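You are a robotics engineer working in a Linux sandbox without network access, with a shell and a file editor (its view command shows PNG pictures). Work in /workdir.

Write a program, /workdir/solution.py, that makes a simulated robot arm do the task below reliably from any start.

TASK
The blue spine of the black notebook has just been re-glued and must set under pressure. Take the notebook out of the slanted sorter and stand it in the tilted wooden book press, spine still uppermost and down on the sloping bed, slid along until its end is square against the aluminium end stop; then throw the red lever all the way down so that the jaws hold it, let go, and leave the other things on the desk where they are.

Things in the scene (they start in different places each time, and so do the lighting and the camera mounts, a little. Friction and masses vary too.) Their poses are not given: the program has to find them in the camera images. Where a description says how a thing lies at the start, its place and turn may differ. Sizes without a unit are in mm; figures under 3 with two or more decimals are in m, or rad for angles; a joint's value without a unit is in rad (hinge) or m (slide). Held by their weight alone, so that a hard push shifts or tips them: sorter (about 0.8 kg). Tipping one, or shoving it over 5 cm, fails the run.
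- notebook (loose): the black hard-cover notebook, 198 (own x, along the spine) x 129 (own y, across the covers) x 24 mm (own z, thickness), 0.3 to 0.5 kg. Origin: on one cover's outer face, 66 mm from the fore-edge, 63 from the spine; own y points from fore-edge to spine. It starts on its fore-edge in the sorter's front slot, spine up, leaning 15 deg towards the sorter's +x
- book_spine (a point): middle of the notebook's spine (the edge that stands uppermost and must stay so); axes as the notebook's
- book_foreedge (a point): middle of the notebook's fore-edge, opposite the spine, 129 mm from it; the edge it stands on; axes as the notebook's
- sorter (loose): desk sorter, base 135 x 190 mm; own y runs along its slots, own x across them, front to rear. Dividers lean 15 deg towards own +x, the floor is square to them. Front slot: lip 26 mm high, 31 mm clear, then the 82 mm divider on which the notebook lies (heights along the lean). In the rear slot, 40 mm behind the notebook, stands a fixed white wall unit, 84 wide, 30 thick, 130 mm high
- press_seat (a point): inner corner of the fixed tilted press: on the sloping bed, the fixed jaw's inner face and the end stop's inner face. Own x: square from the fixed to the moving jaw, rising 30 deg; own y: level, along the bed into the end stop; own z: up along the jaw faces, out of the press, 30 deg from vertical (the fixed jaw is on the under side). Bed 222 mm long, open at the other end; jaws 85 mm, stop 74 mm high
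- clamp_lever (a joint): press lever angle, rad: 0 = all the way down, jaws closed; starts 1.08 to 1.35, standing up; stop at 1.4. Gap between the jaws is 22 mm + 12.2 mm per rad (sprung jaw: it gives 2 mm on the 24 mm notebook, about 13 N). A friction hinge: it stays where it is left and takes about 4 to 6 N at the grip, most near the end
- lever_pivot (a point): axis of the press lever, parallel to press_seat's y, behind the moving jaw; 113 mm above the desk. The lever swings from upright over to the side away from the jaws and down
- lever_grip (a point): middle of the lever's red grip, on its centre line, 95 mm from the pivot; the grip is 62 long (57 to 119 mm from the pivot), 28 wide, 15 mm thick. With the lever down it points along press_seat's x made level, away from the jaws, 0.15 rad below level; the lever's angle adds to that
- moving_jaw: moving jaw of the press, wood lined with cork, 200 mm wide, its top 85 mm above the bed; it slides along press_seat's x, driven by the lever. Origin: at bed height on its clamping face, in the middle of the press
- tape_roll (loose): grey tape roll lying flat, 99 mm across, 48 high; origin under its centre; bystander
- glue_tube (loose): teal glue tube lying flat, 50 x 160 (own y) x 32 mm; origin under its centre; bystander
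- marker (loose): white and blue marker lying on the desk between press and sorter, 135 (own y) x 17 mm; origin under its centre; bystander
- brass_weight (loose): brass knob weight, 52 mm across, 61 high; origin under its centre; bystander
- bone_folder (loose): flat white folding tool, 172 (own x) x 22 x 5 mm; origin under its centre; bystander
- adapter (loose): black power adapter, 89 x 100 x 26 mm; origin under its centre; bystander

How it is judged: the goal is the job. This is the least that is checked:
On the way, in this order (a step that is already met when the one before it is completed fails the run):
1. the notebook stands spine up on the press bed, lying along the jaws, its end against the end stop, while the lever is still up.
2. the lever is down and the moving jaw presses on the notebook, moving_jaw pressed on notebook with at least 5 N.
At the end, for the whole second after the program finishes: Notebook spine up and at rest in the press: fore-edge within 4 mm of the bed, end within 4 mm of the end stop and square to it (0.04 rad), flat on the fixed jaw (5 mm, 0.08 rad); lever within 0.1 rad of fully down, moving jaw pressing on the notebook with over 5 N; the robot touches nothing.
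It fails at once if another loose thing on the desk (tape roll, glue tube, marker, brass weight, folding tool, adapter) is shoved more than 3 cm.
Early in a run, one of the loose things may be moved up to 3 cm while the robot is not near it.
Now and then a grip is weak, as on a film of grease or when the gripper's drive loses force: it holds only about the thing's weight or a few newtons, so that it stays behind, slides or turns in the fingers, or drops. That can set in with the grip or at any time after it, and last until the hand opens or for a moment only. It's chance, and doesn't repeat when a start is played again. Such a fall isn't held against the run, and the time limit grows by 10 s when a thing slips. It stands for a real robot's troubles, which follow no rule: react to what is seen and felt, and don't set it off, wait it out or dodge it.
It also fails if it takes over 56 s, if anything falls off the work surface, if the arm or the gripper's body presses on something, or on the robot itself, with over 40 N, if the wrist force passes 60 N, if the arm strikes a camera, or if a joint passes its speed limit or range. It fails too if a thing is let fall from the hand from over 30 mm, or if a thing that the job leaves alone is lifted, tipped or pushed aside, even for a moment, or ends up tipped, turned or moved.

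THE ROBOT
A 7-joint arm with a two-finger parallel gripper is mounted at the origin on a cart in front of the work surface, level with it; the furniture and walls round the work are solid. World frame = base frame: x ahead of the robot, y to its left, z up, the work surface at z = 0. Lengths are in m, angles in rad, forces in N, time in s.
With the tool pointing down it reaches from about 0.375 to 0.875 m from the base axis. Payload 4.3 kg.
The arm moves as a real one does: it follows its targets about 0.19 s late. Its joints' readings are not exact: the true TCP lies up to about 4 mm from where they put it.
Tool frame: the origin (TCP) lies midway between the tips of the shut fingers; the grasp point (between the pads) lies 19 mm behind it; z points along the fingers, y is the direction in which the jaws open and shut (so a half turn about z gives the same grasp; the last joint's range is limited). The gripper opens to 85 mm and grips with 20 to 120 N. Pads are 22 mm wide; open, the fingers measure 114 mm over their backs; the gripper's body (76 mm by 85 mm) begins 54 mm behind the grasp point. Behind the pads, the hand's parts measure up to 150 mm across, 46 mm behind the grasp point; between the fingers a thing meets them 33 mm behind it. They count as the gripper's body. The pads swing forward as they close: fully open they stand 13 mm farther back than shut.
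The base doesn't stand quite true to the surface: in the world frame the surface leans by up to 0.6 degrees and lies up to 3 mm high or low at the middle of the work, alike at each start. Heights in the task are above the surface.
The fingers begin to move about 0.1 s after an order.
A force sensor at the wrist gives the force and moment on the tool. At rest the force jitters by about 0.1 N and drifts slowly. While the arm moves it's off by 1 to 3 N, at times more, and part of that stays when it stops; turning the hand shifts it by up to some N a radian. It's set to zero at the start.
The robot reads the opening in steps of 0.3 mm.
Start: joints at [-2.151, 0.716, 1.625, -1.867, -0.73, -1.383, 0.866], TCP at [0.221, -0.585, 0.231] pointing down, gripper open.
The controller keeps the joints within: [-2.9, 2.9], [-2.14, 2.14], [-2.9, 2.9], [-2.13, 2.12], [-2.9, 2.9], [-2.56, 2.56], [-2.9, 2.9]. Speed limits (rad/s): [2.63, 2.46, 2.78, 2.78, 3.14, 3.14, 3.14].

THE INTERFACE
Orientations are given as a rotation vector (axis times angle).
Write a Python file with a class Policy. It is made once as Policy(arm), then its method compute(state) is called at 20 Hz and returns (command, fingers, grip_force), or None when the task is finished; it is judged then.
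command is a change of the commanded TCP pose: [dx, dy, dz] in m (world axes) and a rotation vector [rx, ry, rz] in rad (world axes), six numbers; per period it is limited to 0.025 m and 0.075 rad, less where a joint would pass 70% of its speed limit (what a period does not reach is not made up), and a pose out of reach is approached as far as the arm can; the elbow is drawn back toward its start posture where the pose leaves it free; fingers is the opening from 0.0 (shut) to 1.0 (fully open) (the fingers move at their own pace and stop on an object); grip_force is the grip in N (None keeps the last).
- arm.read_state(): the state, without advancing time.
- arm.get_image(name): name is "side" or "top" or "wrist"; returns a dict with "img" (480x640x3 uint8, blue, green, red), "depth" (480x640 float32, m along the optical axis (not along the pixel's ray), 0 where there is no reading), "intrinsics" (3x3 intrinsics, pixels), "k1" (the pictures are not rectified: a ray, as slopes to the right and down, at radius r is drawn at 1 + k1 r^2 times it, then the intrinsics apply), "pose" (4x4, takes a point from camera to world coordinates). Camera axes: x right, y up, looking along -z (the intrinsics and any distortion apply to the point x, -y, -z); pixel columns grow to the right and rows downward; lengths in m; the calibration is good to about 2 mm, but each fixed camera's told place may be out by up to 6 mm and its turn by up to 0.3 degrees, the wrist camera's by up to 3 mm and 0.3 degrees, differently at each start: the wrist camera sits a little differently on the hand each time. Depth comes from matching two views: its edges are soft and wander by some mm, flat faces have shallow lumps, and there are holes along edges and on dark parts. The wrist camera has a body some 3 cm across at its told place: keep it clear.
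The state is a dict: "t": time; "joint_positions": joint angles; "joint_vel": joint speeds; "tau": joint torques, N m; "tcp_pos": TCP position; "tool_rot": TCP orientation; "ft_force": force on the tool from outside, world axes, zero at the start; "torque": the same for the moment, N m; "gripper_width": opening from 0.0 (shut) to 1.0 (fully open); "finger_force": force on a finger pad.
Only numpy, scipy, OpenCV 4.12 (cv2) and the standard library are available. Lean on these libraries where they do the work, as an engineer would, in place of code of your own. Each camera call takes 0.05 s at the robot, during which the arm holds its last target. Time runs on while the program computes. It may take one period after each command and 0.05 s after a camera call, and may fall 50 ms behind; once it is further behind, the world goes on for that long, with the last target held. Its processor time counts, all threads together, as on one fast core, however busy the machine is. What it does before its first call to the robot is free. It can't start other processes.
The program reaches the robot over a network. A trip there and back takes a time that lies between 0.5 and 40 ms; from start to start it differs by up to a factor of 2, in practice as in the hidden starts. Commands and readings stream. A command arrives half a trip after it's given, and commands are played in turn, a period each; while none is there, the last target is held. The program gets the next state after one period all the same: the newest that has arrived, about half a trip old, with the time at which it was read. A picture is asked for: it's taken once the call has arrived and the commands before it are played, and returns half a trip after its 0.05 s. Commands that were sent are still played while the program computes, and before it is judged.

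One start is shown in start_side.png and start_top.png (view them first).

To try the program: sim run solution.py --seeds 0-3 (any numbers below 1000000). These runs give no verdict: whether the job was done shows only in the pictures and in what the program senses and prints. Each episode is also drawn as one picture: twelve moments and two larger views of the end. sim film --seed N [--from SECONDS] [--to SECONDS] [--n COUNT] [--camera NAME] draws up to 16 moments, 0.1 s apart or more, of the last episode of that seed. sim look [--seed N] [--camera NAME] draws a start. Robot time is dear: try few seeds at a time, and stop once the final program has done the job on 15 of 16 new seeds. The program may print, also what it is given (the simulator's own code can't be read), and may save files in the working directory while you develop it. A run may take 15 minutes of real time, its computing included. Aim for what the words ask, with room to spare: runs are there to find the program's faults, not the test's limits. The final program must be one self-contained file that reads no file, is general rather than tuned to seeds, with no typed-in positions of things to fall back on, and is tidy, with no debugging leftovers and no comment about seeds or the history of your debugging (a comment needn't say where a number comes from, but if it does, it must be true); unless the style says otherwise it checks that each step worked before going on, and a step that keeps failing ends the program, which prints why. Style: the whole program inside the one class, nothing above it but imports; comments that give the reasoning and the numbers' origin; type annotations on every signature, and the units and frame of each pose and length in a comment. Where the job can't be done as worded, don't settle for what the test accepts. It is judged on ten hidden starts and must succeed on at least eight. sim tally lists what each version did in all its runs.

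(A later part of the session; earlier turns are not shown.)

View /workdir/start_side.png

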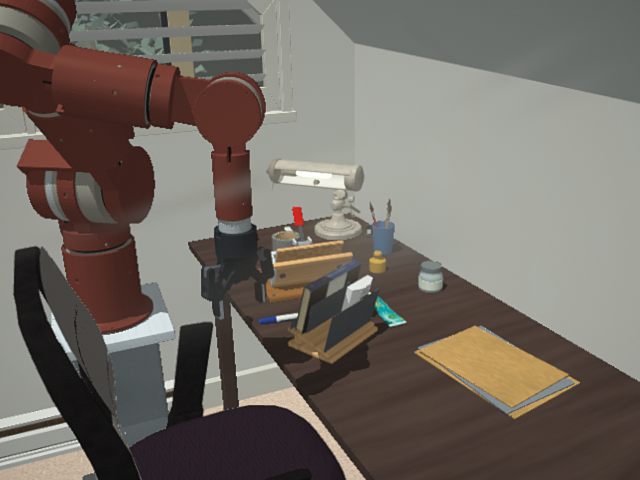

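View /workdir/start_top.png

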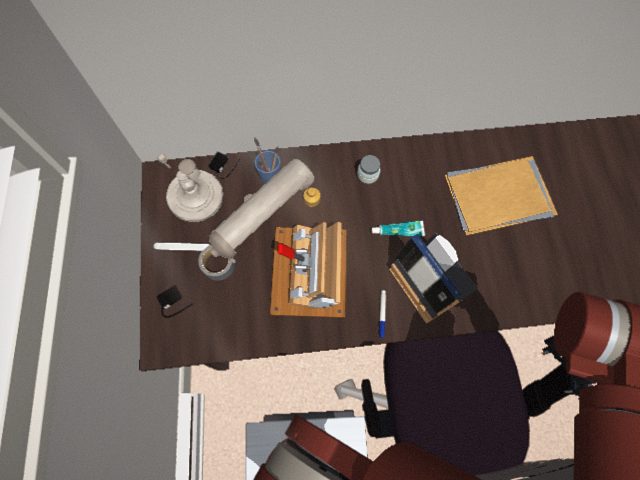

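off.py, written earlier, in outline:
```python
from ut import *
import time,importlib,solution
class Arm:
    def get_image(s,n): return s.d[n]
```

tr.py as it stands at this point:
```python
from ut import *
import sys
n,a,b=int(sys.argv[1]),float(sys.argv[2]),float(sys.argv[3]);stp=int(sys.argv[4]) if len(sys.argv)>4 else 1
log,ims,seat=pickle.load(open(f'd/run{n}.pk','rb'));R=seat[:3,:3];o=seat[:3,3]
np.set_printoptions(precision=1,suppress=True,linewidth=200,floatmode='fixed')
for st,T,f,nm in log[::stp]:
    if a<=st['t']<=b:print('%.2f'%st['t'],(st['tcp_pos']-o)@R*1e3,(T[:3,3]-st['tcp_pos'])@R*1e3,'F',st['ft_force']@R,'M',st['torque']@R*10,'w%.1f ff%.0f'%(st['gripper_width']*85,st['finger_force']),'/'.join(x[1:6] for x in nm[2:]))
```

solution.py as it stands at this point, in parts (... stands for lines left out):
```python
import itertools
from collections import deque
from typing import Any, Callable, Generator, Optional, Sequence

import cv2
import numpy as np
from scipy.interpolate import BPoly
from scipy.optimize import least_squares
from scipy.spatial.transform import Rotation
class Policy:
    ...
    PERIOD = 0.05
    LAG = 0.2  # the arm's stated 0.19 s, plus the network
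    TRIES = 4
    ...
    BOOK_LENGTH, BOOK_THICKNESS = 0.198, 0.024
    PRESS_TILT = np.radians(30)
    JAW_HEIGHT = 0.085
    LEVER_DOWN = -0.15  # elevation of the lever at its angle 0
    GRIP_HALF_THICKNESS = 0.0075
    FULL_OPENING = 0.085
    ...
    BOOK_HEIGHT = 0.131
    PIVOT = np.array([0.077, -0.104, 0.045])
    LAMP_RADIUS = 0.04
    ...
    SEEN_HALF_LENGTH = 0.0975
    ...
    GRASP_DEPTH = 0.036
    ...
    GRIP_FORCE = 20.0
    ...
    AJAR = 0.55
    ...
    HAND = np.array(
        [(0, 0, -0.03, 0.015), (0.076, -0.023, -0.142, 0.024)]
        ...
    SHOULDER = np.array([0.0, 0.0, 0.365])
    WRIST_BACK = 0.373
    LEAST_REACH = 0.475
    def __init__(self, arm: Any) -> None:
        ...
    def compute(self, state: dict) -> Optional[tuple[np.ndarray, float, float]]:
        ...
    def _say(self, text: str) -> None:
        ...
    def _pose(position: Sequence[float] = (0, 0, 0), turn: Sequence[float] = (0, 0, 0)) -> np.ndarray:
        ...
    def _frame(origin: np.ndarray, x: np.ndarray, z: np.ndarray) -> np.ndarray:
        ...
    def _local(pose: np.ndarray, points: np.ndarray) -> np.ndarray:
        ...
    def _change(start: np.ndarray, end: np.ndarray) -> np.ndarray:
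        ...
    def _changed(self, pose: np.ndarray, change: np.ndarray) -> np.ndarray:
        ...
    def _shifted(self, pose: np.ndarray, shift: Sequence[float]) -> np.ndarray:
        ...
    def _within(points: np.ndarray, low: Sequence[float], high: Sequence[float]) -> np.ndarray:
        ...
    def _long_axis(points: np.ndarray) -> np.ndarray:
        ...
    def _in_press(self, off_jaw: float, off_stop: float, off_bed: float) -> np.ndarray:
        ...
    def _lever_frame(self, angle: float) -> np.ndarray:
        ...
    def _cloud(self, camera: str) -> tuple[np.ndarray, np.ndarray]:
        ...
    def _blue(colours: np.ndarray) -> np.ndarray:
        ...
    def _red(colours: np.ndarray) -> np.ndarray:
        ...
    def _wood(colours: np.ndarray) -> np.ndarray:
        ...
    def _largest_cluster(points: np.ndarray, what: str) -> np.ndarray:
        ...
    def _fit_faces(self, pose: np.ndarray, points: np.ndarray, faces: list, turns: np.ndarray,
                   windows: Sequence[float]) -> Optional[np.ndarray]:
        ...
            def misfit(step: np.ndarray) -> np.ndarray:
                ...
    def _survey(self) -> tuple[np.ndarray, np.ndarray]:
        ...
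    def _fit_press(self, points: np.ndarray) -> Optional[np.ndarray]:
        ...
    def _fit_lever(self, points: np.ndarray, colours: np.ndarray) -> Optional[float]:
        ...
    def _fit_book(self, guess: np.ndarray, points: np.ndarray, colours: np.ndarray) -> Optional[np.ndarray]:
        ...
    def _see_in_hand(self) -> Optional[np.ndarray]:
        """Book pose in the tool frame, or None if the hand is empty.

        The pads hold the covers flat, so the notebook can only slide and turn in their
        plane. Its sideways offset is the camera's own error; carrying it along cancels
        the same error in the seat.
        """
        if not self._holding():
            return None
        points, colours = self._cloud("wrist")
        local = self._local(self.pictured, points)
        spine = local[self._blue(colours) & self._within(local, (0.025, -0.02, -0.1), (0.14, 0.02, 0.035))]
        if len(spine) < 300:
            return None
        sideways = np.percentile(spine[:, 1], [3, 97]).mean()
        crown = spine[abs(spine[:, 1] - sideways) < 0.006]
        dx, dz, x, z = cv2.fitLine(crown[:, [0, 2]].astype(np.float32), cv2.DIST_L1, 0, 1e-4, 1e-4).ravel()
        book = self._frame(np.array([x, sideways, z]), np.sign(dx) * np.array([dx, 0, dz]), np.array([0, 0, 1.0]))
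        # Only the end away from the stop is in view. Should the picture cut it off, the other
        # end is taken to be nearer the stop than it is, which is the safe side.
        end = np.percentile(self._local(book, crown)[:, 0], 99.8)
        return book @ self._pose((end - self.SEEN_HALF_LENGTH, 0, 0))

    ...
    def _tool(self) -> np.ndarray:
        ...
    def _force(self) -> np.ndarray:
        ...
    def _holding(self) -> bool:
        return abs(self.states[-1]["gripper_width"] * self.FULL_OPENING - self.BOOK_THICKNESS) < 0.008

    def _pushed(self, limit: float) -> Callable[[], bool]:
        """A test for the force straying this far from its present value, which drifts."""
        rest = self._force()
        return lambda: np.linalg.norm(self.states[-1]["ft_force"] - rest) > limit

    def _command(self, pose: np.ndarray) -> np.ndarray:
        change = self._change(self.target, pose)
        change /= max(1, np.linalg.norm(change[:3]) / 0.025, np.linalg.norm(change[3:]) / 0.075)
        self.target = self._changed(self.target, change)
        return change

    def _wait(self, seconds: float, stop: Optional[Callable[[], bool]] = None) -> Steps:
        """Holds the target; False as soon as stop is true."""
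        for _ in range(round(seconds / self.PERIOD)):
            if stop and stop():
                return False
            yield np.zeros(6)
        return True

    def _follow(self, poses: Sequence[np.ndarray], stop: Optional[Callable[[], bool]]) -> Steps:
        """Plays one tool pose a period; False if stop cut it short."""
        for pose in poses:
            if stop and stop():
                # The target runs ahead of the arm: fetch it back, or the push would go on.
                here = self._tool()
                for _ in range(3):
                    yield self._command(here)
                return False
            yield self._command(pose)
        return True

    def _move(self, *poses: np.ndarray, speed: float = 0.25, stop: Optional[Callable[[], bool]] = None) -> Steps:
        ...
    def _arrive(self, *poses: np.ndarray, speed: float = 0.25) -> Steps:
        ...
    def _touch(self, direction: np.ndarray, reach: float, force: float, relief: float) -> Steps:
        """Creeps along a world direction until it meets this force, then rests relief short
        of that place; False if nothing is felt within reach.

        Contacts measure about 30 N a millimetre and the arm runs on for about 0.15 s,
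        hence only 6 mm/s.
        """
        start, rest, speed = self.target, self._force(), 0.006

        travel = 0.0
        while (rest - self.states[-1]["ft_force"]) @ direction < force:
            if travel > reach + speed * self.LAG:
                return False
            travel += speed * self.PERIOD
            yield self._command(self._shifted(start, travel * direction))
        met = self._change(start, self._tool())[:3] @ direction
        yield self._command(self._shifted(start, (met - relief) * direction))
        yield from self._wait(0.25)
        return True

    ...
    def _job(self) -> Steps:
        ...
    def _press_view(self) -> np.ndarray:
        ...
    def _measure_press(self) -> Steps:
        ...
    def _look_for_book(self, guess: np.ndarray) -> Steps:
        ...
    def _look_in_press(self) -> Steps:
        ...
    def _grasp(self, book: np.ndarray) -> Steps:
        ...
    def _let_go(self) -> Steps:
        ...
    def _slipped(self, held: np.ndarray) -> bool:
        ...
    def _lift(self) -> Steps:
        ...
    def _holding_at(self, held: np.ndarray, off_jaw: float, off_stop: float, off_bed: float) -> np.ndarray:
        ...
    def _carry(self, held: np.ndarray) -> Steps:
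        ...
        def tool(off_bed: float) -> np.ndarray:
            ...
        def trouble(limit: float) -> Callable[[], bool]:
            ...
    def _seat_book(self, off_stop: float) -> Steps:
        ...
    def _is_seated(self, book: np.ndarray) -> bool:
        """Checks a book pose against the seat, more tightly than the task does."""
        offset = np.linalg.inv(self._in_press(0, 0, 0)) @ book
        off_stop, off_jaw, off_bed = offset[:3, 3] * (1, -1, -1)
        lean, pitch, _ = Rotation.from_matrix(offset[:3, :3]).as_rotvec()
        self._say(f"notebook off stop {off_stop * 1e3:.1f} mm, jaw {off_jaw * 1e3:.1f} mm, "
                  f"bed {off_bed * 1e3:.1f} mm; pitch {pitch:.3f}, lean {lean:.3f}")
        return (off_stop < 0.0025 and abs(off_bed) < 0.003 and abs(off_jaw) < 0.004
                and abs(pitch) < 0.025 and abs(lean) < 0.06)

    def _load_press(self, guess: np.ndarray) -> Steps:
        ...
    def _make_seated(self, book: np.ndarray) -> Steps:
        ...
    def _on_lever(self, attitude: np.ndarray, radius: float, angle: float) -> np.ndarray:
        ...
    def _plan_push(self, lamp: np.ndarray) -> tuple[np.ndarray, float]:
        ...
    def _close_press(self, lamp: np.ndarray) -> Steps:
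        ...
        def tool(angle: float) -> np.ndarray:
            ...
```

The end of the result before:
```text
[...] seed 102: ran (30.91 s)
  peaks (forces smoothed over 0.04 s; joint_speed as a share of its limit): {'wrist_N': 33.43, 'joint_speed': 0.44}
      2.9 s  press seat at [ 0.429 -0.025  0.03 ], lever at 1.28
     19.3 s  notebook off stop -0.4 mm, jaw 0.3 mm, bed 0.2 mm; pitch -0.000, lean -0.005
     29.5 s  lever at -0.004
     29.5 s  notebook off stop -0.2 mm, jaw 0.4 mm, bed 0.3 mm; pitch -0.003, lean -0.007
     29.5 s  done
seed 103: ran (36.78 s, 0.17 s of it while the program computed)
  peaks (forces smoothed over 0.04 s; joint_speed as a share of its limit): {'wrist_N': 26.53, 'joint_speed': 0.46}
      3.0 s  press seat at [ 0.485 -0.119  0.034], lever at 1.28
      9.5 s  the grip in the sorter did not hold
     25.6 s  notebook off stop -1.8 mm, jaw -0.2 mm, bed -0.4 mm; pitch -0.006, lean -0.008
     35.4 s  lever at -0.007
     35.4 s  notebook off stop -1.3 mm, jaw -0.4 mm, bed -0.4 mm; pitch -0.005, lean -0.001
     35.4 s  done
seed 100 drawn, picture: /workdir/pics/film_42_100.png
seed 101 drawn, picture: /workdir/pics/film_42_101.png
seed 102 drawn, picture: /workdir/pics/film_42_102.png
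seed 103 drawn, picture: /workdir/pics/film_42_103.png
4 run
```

```bash
cd /workdir; python3 - <<'E'
s=open('solution.py').read()
def rep(a,b,n=1):
    global s
    assert s.count(a)==n,(a,s.count(a))
    s=s.replace(a,b)
rep('''        if len(spine) < 300:
            return None
        sideways = np.percentile(spine[:, 1], [3, 97]).mean()
        crown = spine[abs(spine[:, 1] - sideways) < 0.006]
''','''        sideways = np.percentile(spine[:, 1], [3, 97]).mean() if len(spine) else 0.0
        crown = spine[abs(spine[:, 1] - sideways) < 0.006]
        if len(crown) < 150:
            # It is felt between the fingers, so it must not be given up and dropped.
            self._say("cannot see the spine in the hand; taking it to be where it was gripped")
            return self._pose((0, 0, -self.GRASP_DEPTH))
''')
rep("Generator, Optional","Generator, Iterable, Optional")
rep("def _follow(self, poses: Sequence[np.ndarray]","def _follow(self, poses: Iterable[np.ndarray]")
rep("off_stop < 0.0025 and","off_stop < 0.002 and")
rep("self._force(), 0.006\n\n","self._force(), 0.006\n")
rep("def _command(self, pose: np.ndarray) -> np.ndarray:\n",'''def _command(self, pose: np.ndarray) -> np.ndarray:
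        """One period's step of the target towards a tool pose, within the interface's limits."""
''')
open('solution.py','w').write(s)
E
cat > mg.py <<'E'
from off import *
for n in (0,1,3,7,15,16,20,21,22,23,24,25,30):
    log,ims,seat=pickle.load(open(f'd/run{n}.pk','rb'));p=mk({'st':ims[0][2]});o=''
    for nm,im,st,_ in ims[1:]:
        if nm=='wrist' and st['gripper_width']<.4:
            p.arm.d['wrist']=im;P,C=p._cloud('wrist');Q=p._local(p._pose(st['tcp_pos'],st['tool_rot']),P);m=p._within(Q,(.03,-.007,-.06),(.08,.005,-.025))
            o+=' blue %.2f bgr %s'%(p._blue(C[m]).mean(),np.percentile(C[m],20,axis=0).round())
    best=1
    for st,T,f,nm in log:
        if '_carry' in nm:
            B=st['tcp_pos']+np.array([(x,y,.095) for x in np.linspace(-.099,.099,9) for y in(-.012,0,.012)])@Ro.from_rotvec(st['tool_rot']).as_matrix().T;Q=p._local(seat,B)
            k=(Q[:,0]<-.001)&(Q[:,0]>-.02)&(Q[:,1]<.012)
            if k.any():best=min(best,Q[k,2].min()-.085)
    print(n,o,'over fixed jaw %.0f mm'%(best*1e3))
E
python3 mg.py; sim run solution.py --seeds 200-205 | grep -v "printed\|drawn"
```

```text
0  blue 0.89 bgr [150.  98.  69.] blue 0.89 bgr [132.  89.  63.] over fixed jaw 35 mm
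1  blue 0.93 bgr [88. 60. 48.] blue 0.86 bgr [86. 62. 52.] blue 0.86 bgr [139.  95.  77.] over fixed jaw 37 mm
3  blue 0.86 bgr [77. 52. 38.] blue 0.87 bgr [149. 101.  73.] over fixed jaw 41 mm
7  blue 0.87 bgr [67. 43. 32.] blue 0.87 bgr [148.  96.  68.] over fixed jaw 28 mm
15  blue 0.86 bgr [102.  67.  51.] blue 0.87 bgr [142.  91.  67.] over fixed jaw 28 mm
16  blue 0.86 bgr [75. 51. 40.] blue 0.88 bgr [147.  97.  73.] over fixed jaw 32 mm
20  blue 0.86 bgr [87. 60. 46.] blue 0.86 bgr [85. 59. 46.] over fixed jaw 31 mm
21  blue 0.87 bgr [83. 53. 38.] blue 0.88 bgr [162. 106.  75.] over fixed jaw 35 mm
22  blue 0.87 bgr [83. 62. 49.] blue 0.87 bgr [132.  87.  62.] over fixed jaw 33 mm
23  blue 0.85 bgr [108.  76.  57.] blue 0.85 bgr [106.  77.  59.] over fixed jaw 39 mm
24  blue 0.88 bgr [152.  95.  66.] blue 0.88 bgr [154.  97.  68.] over fixed jaw 34 mm
25  blue 0.86 bgr [141.  92.  65.] blue 0.87 bgr [124.  85.  61.] over fixed jaw 29 mm
30  blue 0.88 bgr [93. 89. 62.] blue 0.89 bgr [182. 115.  80.] blue 0.90 bgr [169. 107.  74.] over fixed jaw -7 mm
seed 200: ran (32.44 s, 0.47 s of it while the program computed)
  peaks (forces smoothed over 0.04 s; joint_speed as a share of its limit): {'wrist_N': 26.74, 'joint_speed': 0.58}
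      4.2 s  press seat at [ 0.423 -0.03   0.033], lever at 1.16
     20.6 s  notebook off stop 0.0 mm, jaw -0.4 mm, bed 0.0 mm; pitch -0.001, lean 0.004
     31.1 s  lever at 0.003
     31.1 s  notebook off stop -0.1 mm, jaw -0.5 mm, bed -0.1 mm; pitch 0.001, lean 0.009
     31.1 s  done
seed 201: ran (30.36 s, 0.24 s of it while the program computed)
  peaks (forces smoothed over 0.04 s; joint_speed as a share of its limit): {'wrist_N': 24.07, 'joint_speed': 0.46}
      3.1 s  press seat at [ 0.508 -0.097  0.03 ], lever at 1.12
     18.8 s  notebook off stop 1.1 mm, jaw 0.1 mm, bed 1.2 mm; pitch -0.005, lean -0.003
     29.0 s  lever at 0.000
     29.0 s  notebook off stop 1.7 mm, jaw 0.1 mm, bed 1.1 mm; pitch -0.004, lean 0.002
     29.0 s  done
seed 202: ran (31.18 s, 0.31 s of it while the program computed)
  peaks (forces smoothed over 0.04 s; joint_speed as a share of its limit): {'wrist_N': 29.94, 'joint_speed': 0.44}
      3.2 s  press seat at [ 0.433 -0.065  0.034], lever at 1.21
     19.1 s  notebook off stop -1.0 mm, jaw -0.1 mm, bed -0.3 mm; pitch -0.004, lean -0.004
     29.8 s  lever at -0.006
     29.8 s  notebook off stop -1.3 mm, jaw -0.5 mm, bed -0.4 mm; pitch -0.002, lean 0.009
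     29.8 s  done
seed 203: ran (30.2 s, 0.16 s of it while the program computed)
  peaks (forces smoothed over 0.04 s; joint_speed as a share of its limit): {'wrist_N': 32.1, 'joint_speed': 0.45}
      3.0 s  press seat at [ 0.488 -0.066  0.03 ], lever at 1.27
     18.5 s  notebook off stop 0.1 mm, jaw -0.1 mm, bed 0.1 mm; pitch -0.002, lean 0.001
     28.8 s  lever at 0.003
     28.8 s  notebook off stop -0.5 mm, jaw -0.3 mm, bed 0.1 mm; pitch -0.002, lean 0.004
     28.8 s  done
seed 204: ran (31.12 s, 0.64 s of it while the program computed)
  peaks (forces smoothed over 0.04 s; joint_speed as a share of its limit): {'wrist_N': 28.22, 'joint_speed': 0.42}
      3.5 s  press seat at [ 0.453 -0.06   0.031], lever at 1.11
     19.4 s  notebook off stop 0.8 mm, jaw -0.1 mm, bed 0.7 mm; pitch -0.005, lean 0.000
     29.7 s  lever at 0.005
     29.7 s  notebook off stop 0.8 mm, jaw -0.2 mm, bed 0.6 mm; pitch -0.002, lean 0.003
     29.7 s  done
seed 205: ran (31.36 s, 0.05 s of it while the program computed)
  peaks (forces smoothed over 0.04 s; joint_speed as a share of its limit): {'wrist_N': 24.72, 'joint_speed': 0.47}
      3.0 s  press seat at [ 0.475 -0.024  0.034], lever at 1.21
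     18.9 s  notebook off stop -0.1 mm, jaw -0.1 mm, bed 0.3 mm; pitch -0.003, lean -0.005
     30.0 s  lever at -0.003
     30.0 s  notebook off stop -0.2 mm, jaw -0.2 mm, bed 0.3 mm; pitch -0.004, lean 0.003
     30.0 s  done
6 run
```

```bash
cd /workdir; sim run solution.py --seeds 206-210 | grep -v "printed\|drawn\|press seat"; sim run solution.py --seeds 211-215 | grep -v "printed\|drawn\|press seat"; sim tally solution.py; python3 -c "
import cv2,glob,numpy as np
T=[]
for s in range(200,216):
    im=cv2.imread(glob.glob(f'pics/film_*_{s}.png')[0]);T.append(cv2.resize(im[675:],None,fx=.7,fy=.7,interpolation=cv2.INTER_AREA))
cv2.imwrite('m.png',np.vstack([np.hstack(T[i:i+2]) for i in range(0,8,2)]));cv2.imwrite('m2.png',np.vstack([np.hstack(T[i:i+2]) for i in range(8,16,2)]))"
```

View /workdir/m.png

View /workdir/m2.png

```text
seed 206: ran (30.64 s, 0.11 s of it while the program computed)
  peaks (forces smoothed over 0.04 s; joint_speed as a share of its limit): {'wrist_N': 26.66, 'joint_speed': 0.46}
     18.7 s  notebook off stop -0.0 mm, jaw 0.1 mm, bed 0.3 mm; pitch -0.003, lean -0.007
     29.3 s  lever at 0.003
     29.3 s  notebook off stop -0.5 mm, jaw -0.1 mm, bed 0.3 mm; pitch -0.001, lean -0.002
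     29.3 s  done
seed 207: ran (31.72 s, 0.15 s of it while the program computed)
  peaks (forces smoothed over 0.04 s; joint_speed as a share of its limit): {'wrist_N': 28.12, 'joint_speed': 0.46}
     19.4 s  notebook off stop -0.1 mm, jaw -0.0 mm, bed -0.1 mm; pitch -0.003, lean -0.001
     30.3 s  lever at 0.005
     30.3 s  notebook off stop 0.2 mm, jaw -0.1 mm, bed -0.0 mm; pitch -0.002, lean 0.003
     30.3 s  done
seed 208: ran (32.94 s, 0.11 s of it while the program computed)
  peaks (forces smoothed over 0.04 s; joint_speed as a share of its limit): {'wrist_N': 26.76, 'joint_speed': 0.52}
     19.4 s  notebook off stop 0.2 mm, jaw -0.2 mm, bed 0.3 mm; pitch 0.001, lean 0.002
     31.6 s  lever at 0.001
     31.6 s  notebook off stop -0.1 mm, jaw 0.2 mm, bed 0.4 mm; pitch 0.001, lean -0.003
     31.6 s  done
seed 209: ran (32.0 s, 0.12 s of it while the program computed)
  peaks (forces smoothed over 0.04 s; joint_speed as a share of its limit): {'wrist_N': 27.88, 'joint_speed': 0.51}
     19.4 s  notebook off stop -1.3 mm, jaw -0.4 mm, bed -0.7 mm; pitch 0.001, lean 0.003
     30.6 s  lever at -0.004
     30.6 s  notebook off stop -2.0 mm, jaw -0.5 mm, bed -0.6 mm; pitch -0.001, lean 0.008
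     30.6 s  done
seed 210: ran (28.25 s, 0.07 s of it while the program computed)
  peaks (forces smoothed over 0.04 s; joint_speed as a share of its limit): {'wrist_N': 21.92, 'joint_speed': 0.43}
     17.9 s  notebook off stop 0.3 mm, jaw -0.1 mm, bed 1.1 mm; pitch 0.000, lean 0.000
     26.9 s  lever at 0.016
     26.9 s  notebook off stop 0.7 mm, jaw -0.3 mm, bed 1.0 mm; pitch 0.001, lean 0.006
     26.9 s  done
5 run
seed 211: ran (31.42 s, 0.42 s of it while the program computed)
  peaks (forces smoothed over 0.04 s; joint_speed as a share of its limit): {'wrist_N': 29.01, 'joint_speed': 0.43}
     19.4 s  notebook off stop -1.5 mm, jaw 0.1 mm, bed -0.3 mm; pitch -0.002, lean -0.002
     30.0 s  lever at -0.003
     30.0 s  notebook off stop -1.1 mm, jaw -0.3 mm, bed -0.2 mm; pitch -0.005, lean 0.012
     30.0 s  done
seed 212: ran (33.13 s, 0.2 s of it while the program computed)
  peaks (forces smoothed over 0.04 s; joint_speed as a share of its limit): {'wrist_N': 29.63, 'joint_speed': 0.48}
     18.9 s  notebook off stop -0.5 mm, jaw -0.5 mm, bed -0.3 mm; pitch -0.006, lean -0.003
     31.8 s  lever at -0.003
     31.8 s  notebook off stop -0.6 mm, jaw -0.7 mm, bed -0.3 mm; pitch -0.008, lean 0.007
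     31.8 s  done
seed 213: ran (31.61 s, 0.18 s of it while the program computed)
  peaks (forces smoothed over 0.04 s; joint_speed as a share of its limit): {'wrist_N': 31.71, 'joint_speed': 0.42}
     19.3 s  notebook off stop -0.9 mm, jaw -0.2 mm, bed -0.4 mm; pitch -0.005, lean -0.001
     30.2 s  lever at -0.005
     30.2 s  notebook off stop -0.5 mm, jaw 0.0 mm, bed -0.5 mm; pitch -0.006, lean -0.003
     30.2 s  done
seed 214: ran (30.84 s, 0.28 s of it while the program computed)
  peaks (forces smoothed over 0.04 s; joint_speed as a share of its limit): {'wrist_N': 31.25, 'joint_speed': 0.43}
     19.0 s  notebook off stop -0.4 mm, jaw 0.0 mm, bed 0.0 mm; pitch -0.008, lean -0.007
     29.4 s  lever at -0.002
     29.4 s  notebook off stop -0.3 mm, jaw -0.3 mm, bed 0.2 mm; pitch -0.006, lean 0.003
     29.4 s  done
seed 215: ran (28.7 s, 0.1 s of it while the program computed)
  peaks (forces smoothed over 0.04 s; joint_speed as a share of its limit): {'wrist_N': 26.95, 'joint_speed': 0.44}
     18.1 s  notebook off stop 0.6 mm, jaw -0.4 mm, bed 0.5 mm; pitch -0.007, lean 0.002
     27.3 s  lever at 0.005
     27.3 s  notebook off stop 0.2 mm, jaw -0.0 mm, bed 0.5 mm; pitch -0.007, lean -0.005
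     27.3 s  done
5 run
versions 1-1: 1 runs
version 2, probe1.py: 1 runs, on seeds 1; peak wrist force 2 N, highest fall 0 mm, largest shift of a thing to be left alone 0 mm
version 3, probe0.py: 20 runs, on seeds 0-19; peak wrist force 0 N, highest fall 0 mm, largest shift of a thing to be left alone 0 mm
version 4, dev.py: 1 runs, on seeds 3; peak wrist force 49 N, highest fall 0 mm, largest shift of a thing to be left alone 2 mm
version 5, dev.py: 1 runs, on seeds 3; peak wrist force 40 N, highest fall 0 mm, largest shift of a thing to be left alone 1 mm
version 6, dev.py: 1 runs, on seeds 1; peak wrist force 30 N, highest fall 12 mm, largest shift of a thing to be left alone 2 mm
version 7, dev.py: 4 runs, on seeds 0,7,15-16; peak wrist force 30 N, highest fall 0 mm, largest shift of a thing to be left alone 1 mm
version 8, dev.py: 6 runs, on seeds 20-25; peak wrist force 32 N, highest fall 1 mm, largest shift of a thing to be left alone 1 mm
version 9, inj.py: 1 runs, on seeds 30; peak wrist force 68 N, highest fall 0 mm, largest shift of a thing to be left alone 0 mm
version 10, inj.py: 1 runs, on seeds 30; peak wrist force 61 N, highest fall 0 mm, largest shift of a thing to be left alone 0 mm
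version 11, inj.py: 1 runs, on seeds 30; peak wrist force 58 N, highest fall 22 mm, largest shift of a thing to be left alone 0 mm
version 12, solution.py: 4 runs, on seeds 100-103; peak wrist force 33 N, highest fall 0 mm, largest shift of a thing to be left alone 1 mm
version 13, solution.py as it stands: 16 runs, on seeds 200-215; peak wrist force 32 N, highest fall 1 mm, largest shift of a thing to be left alone 2 mm
```

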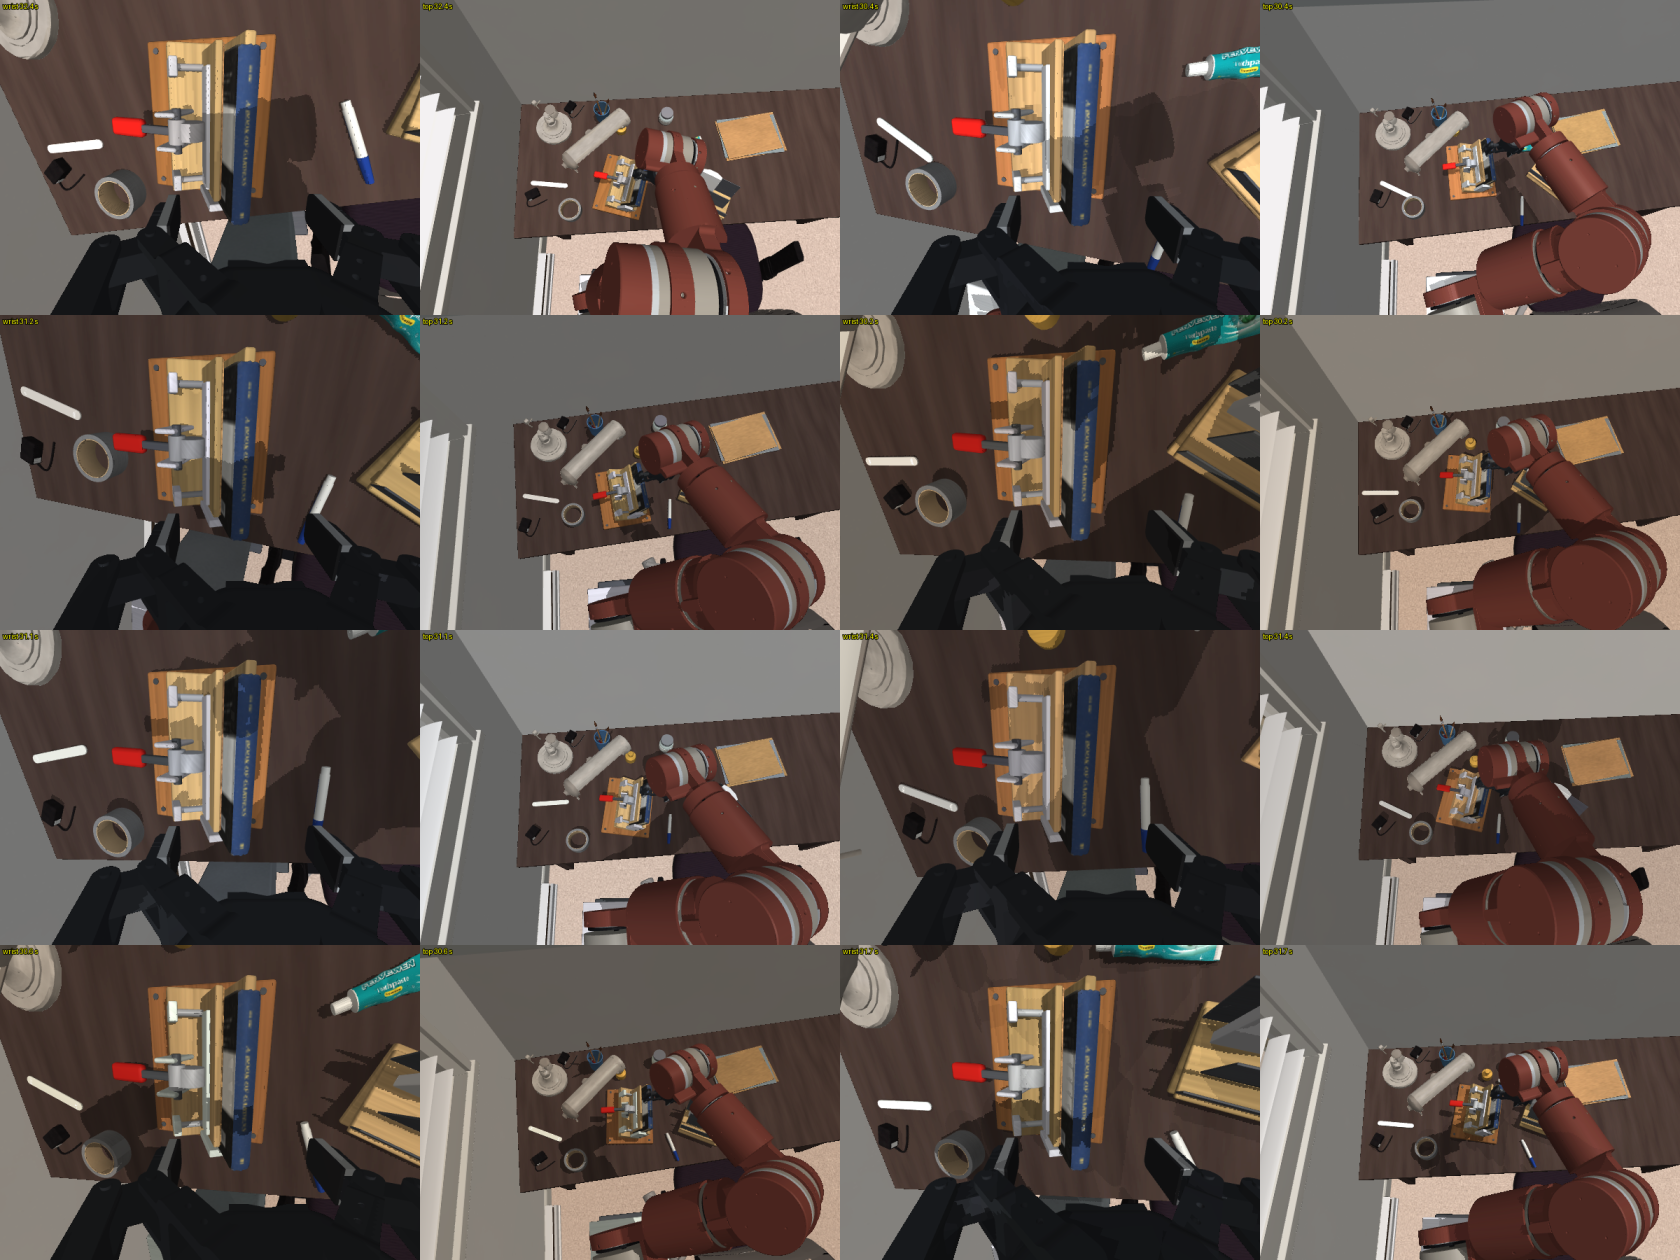

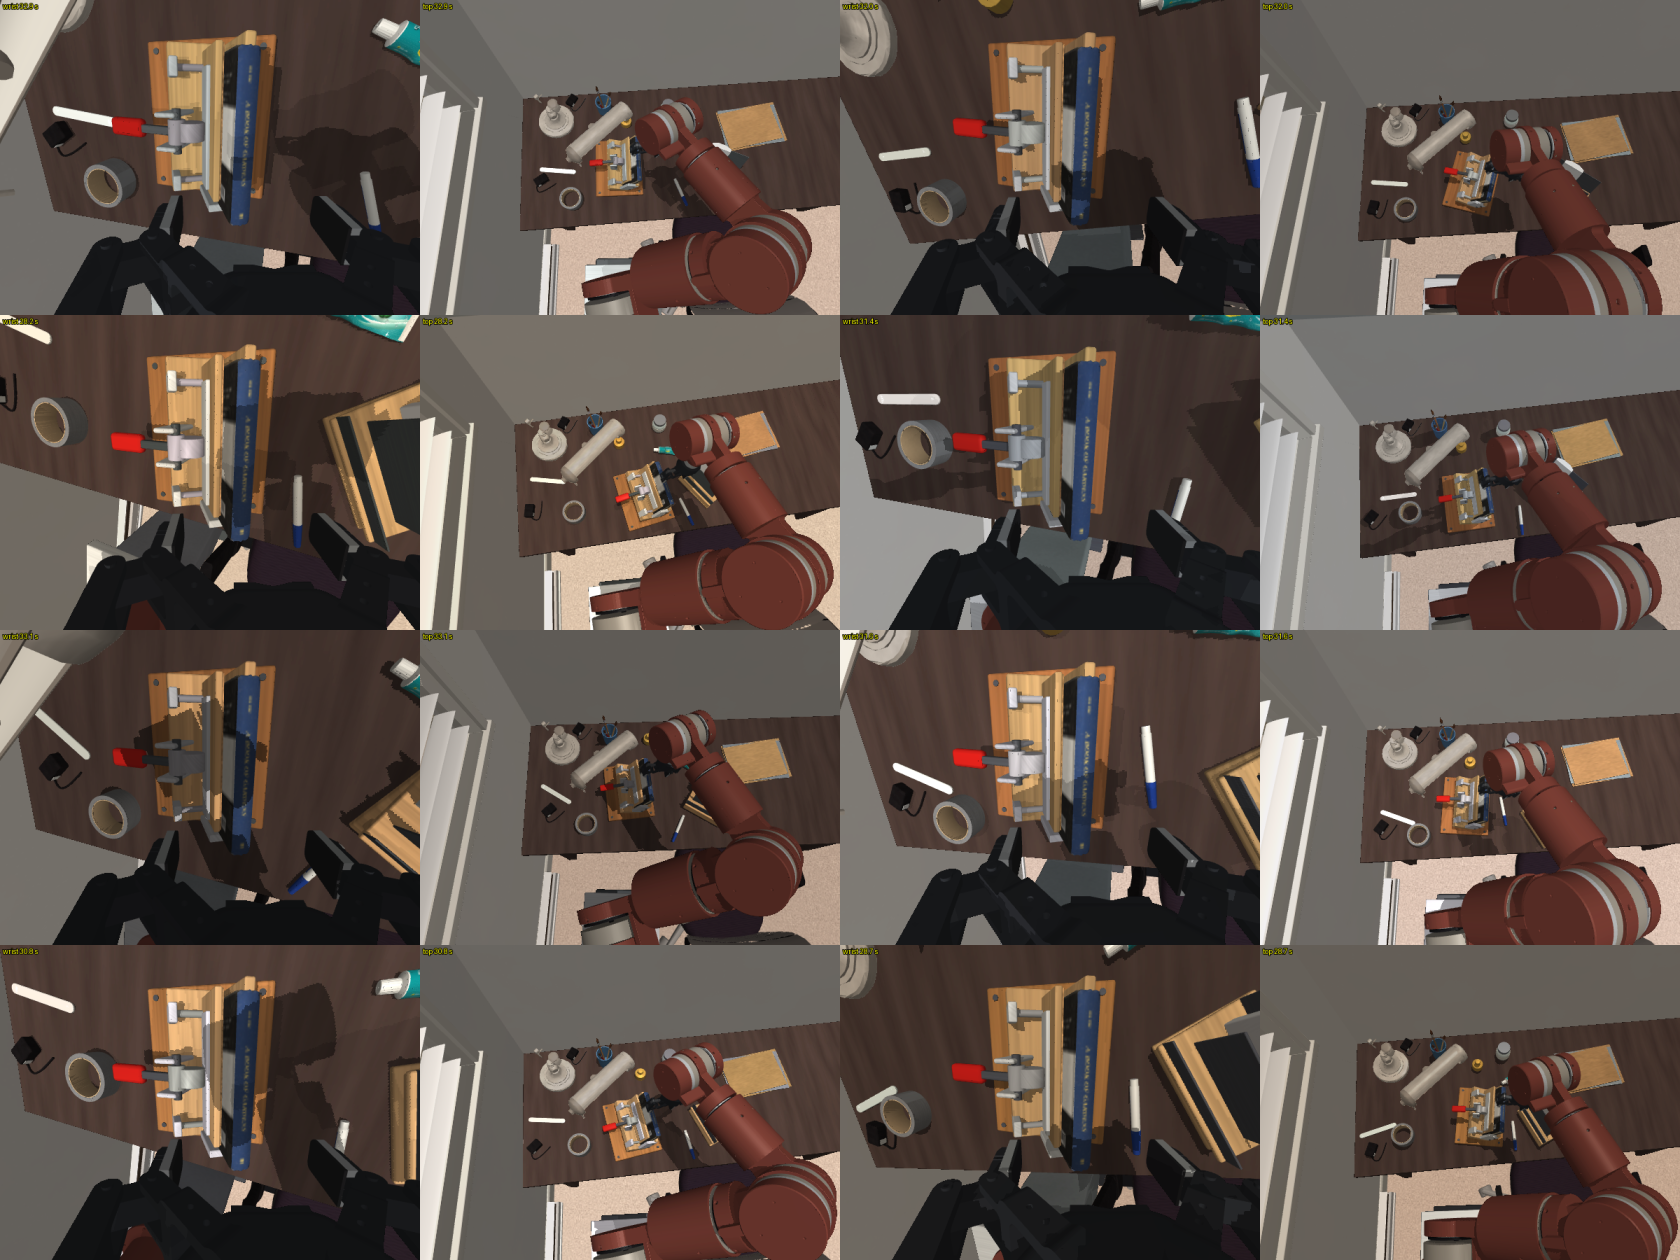

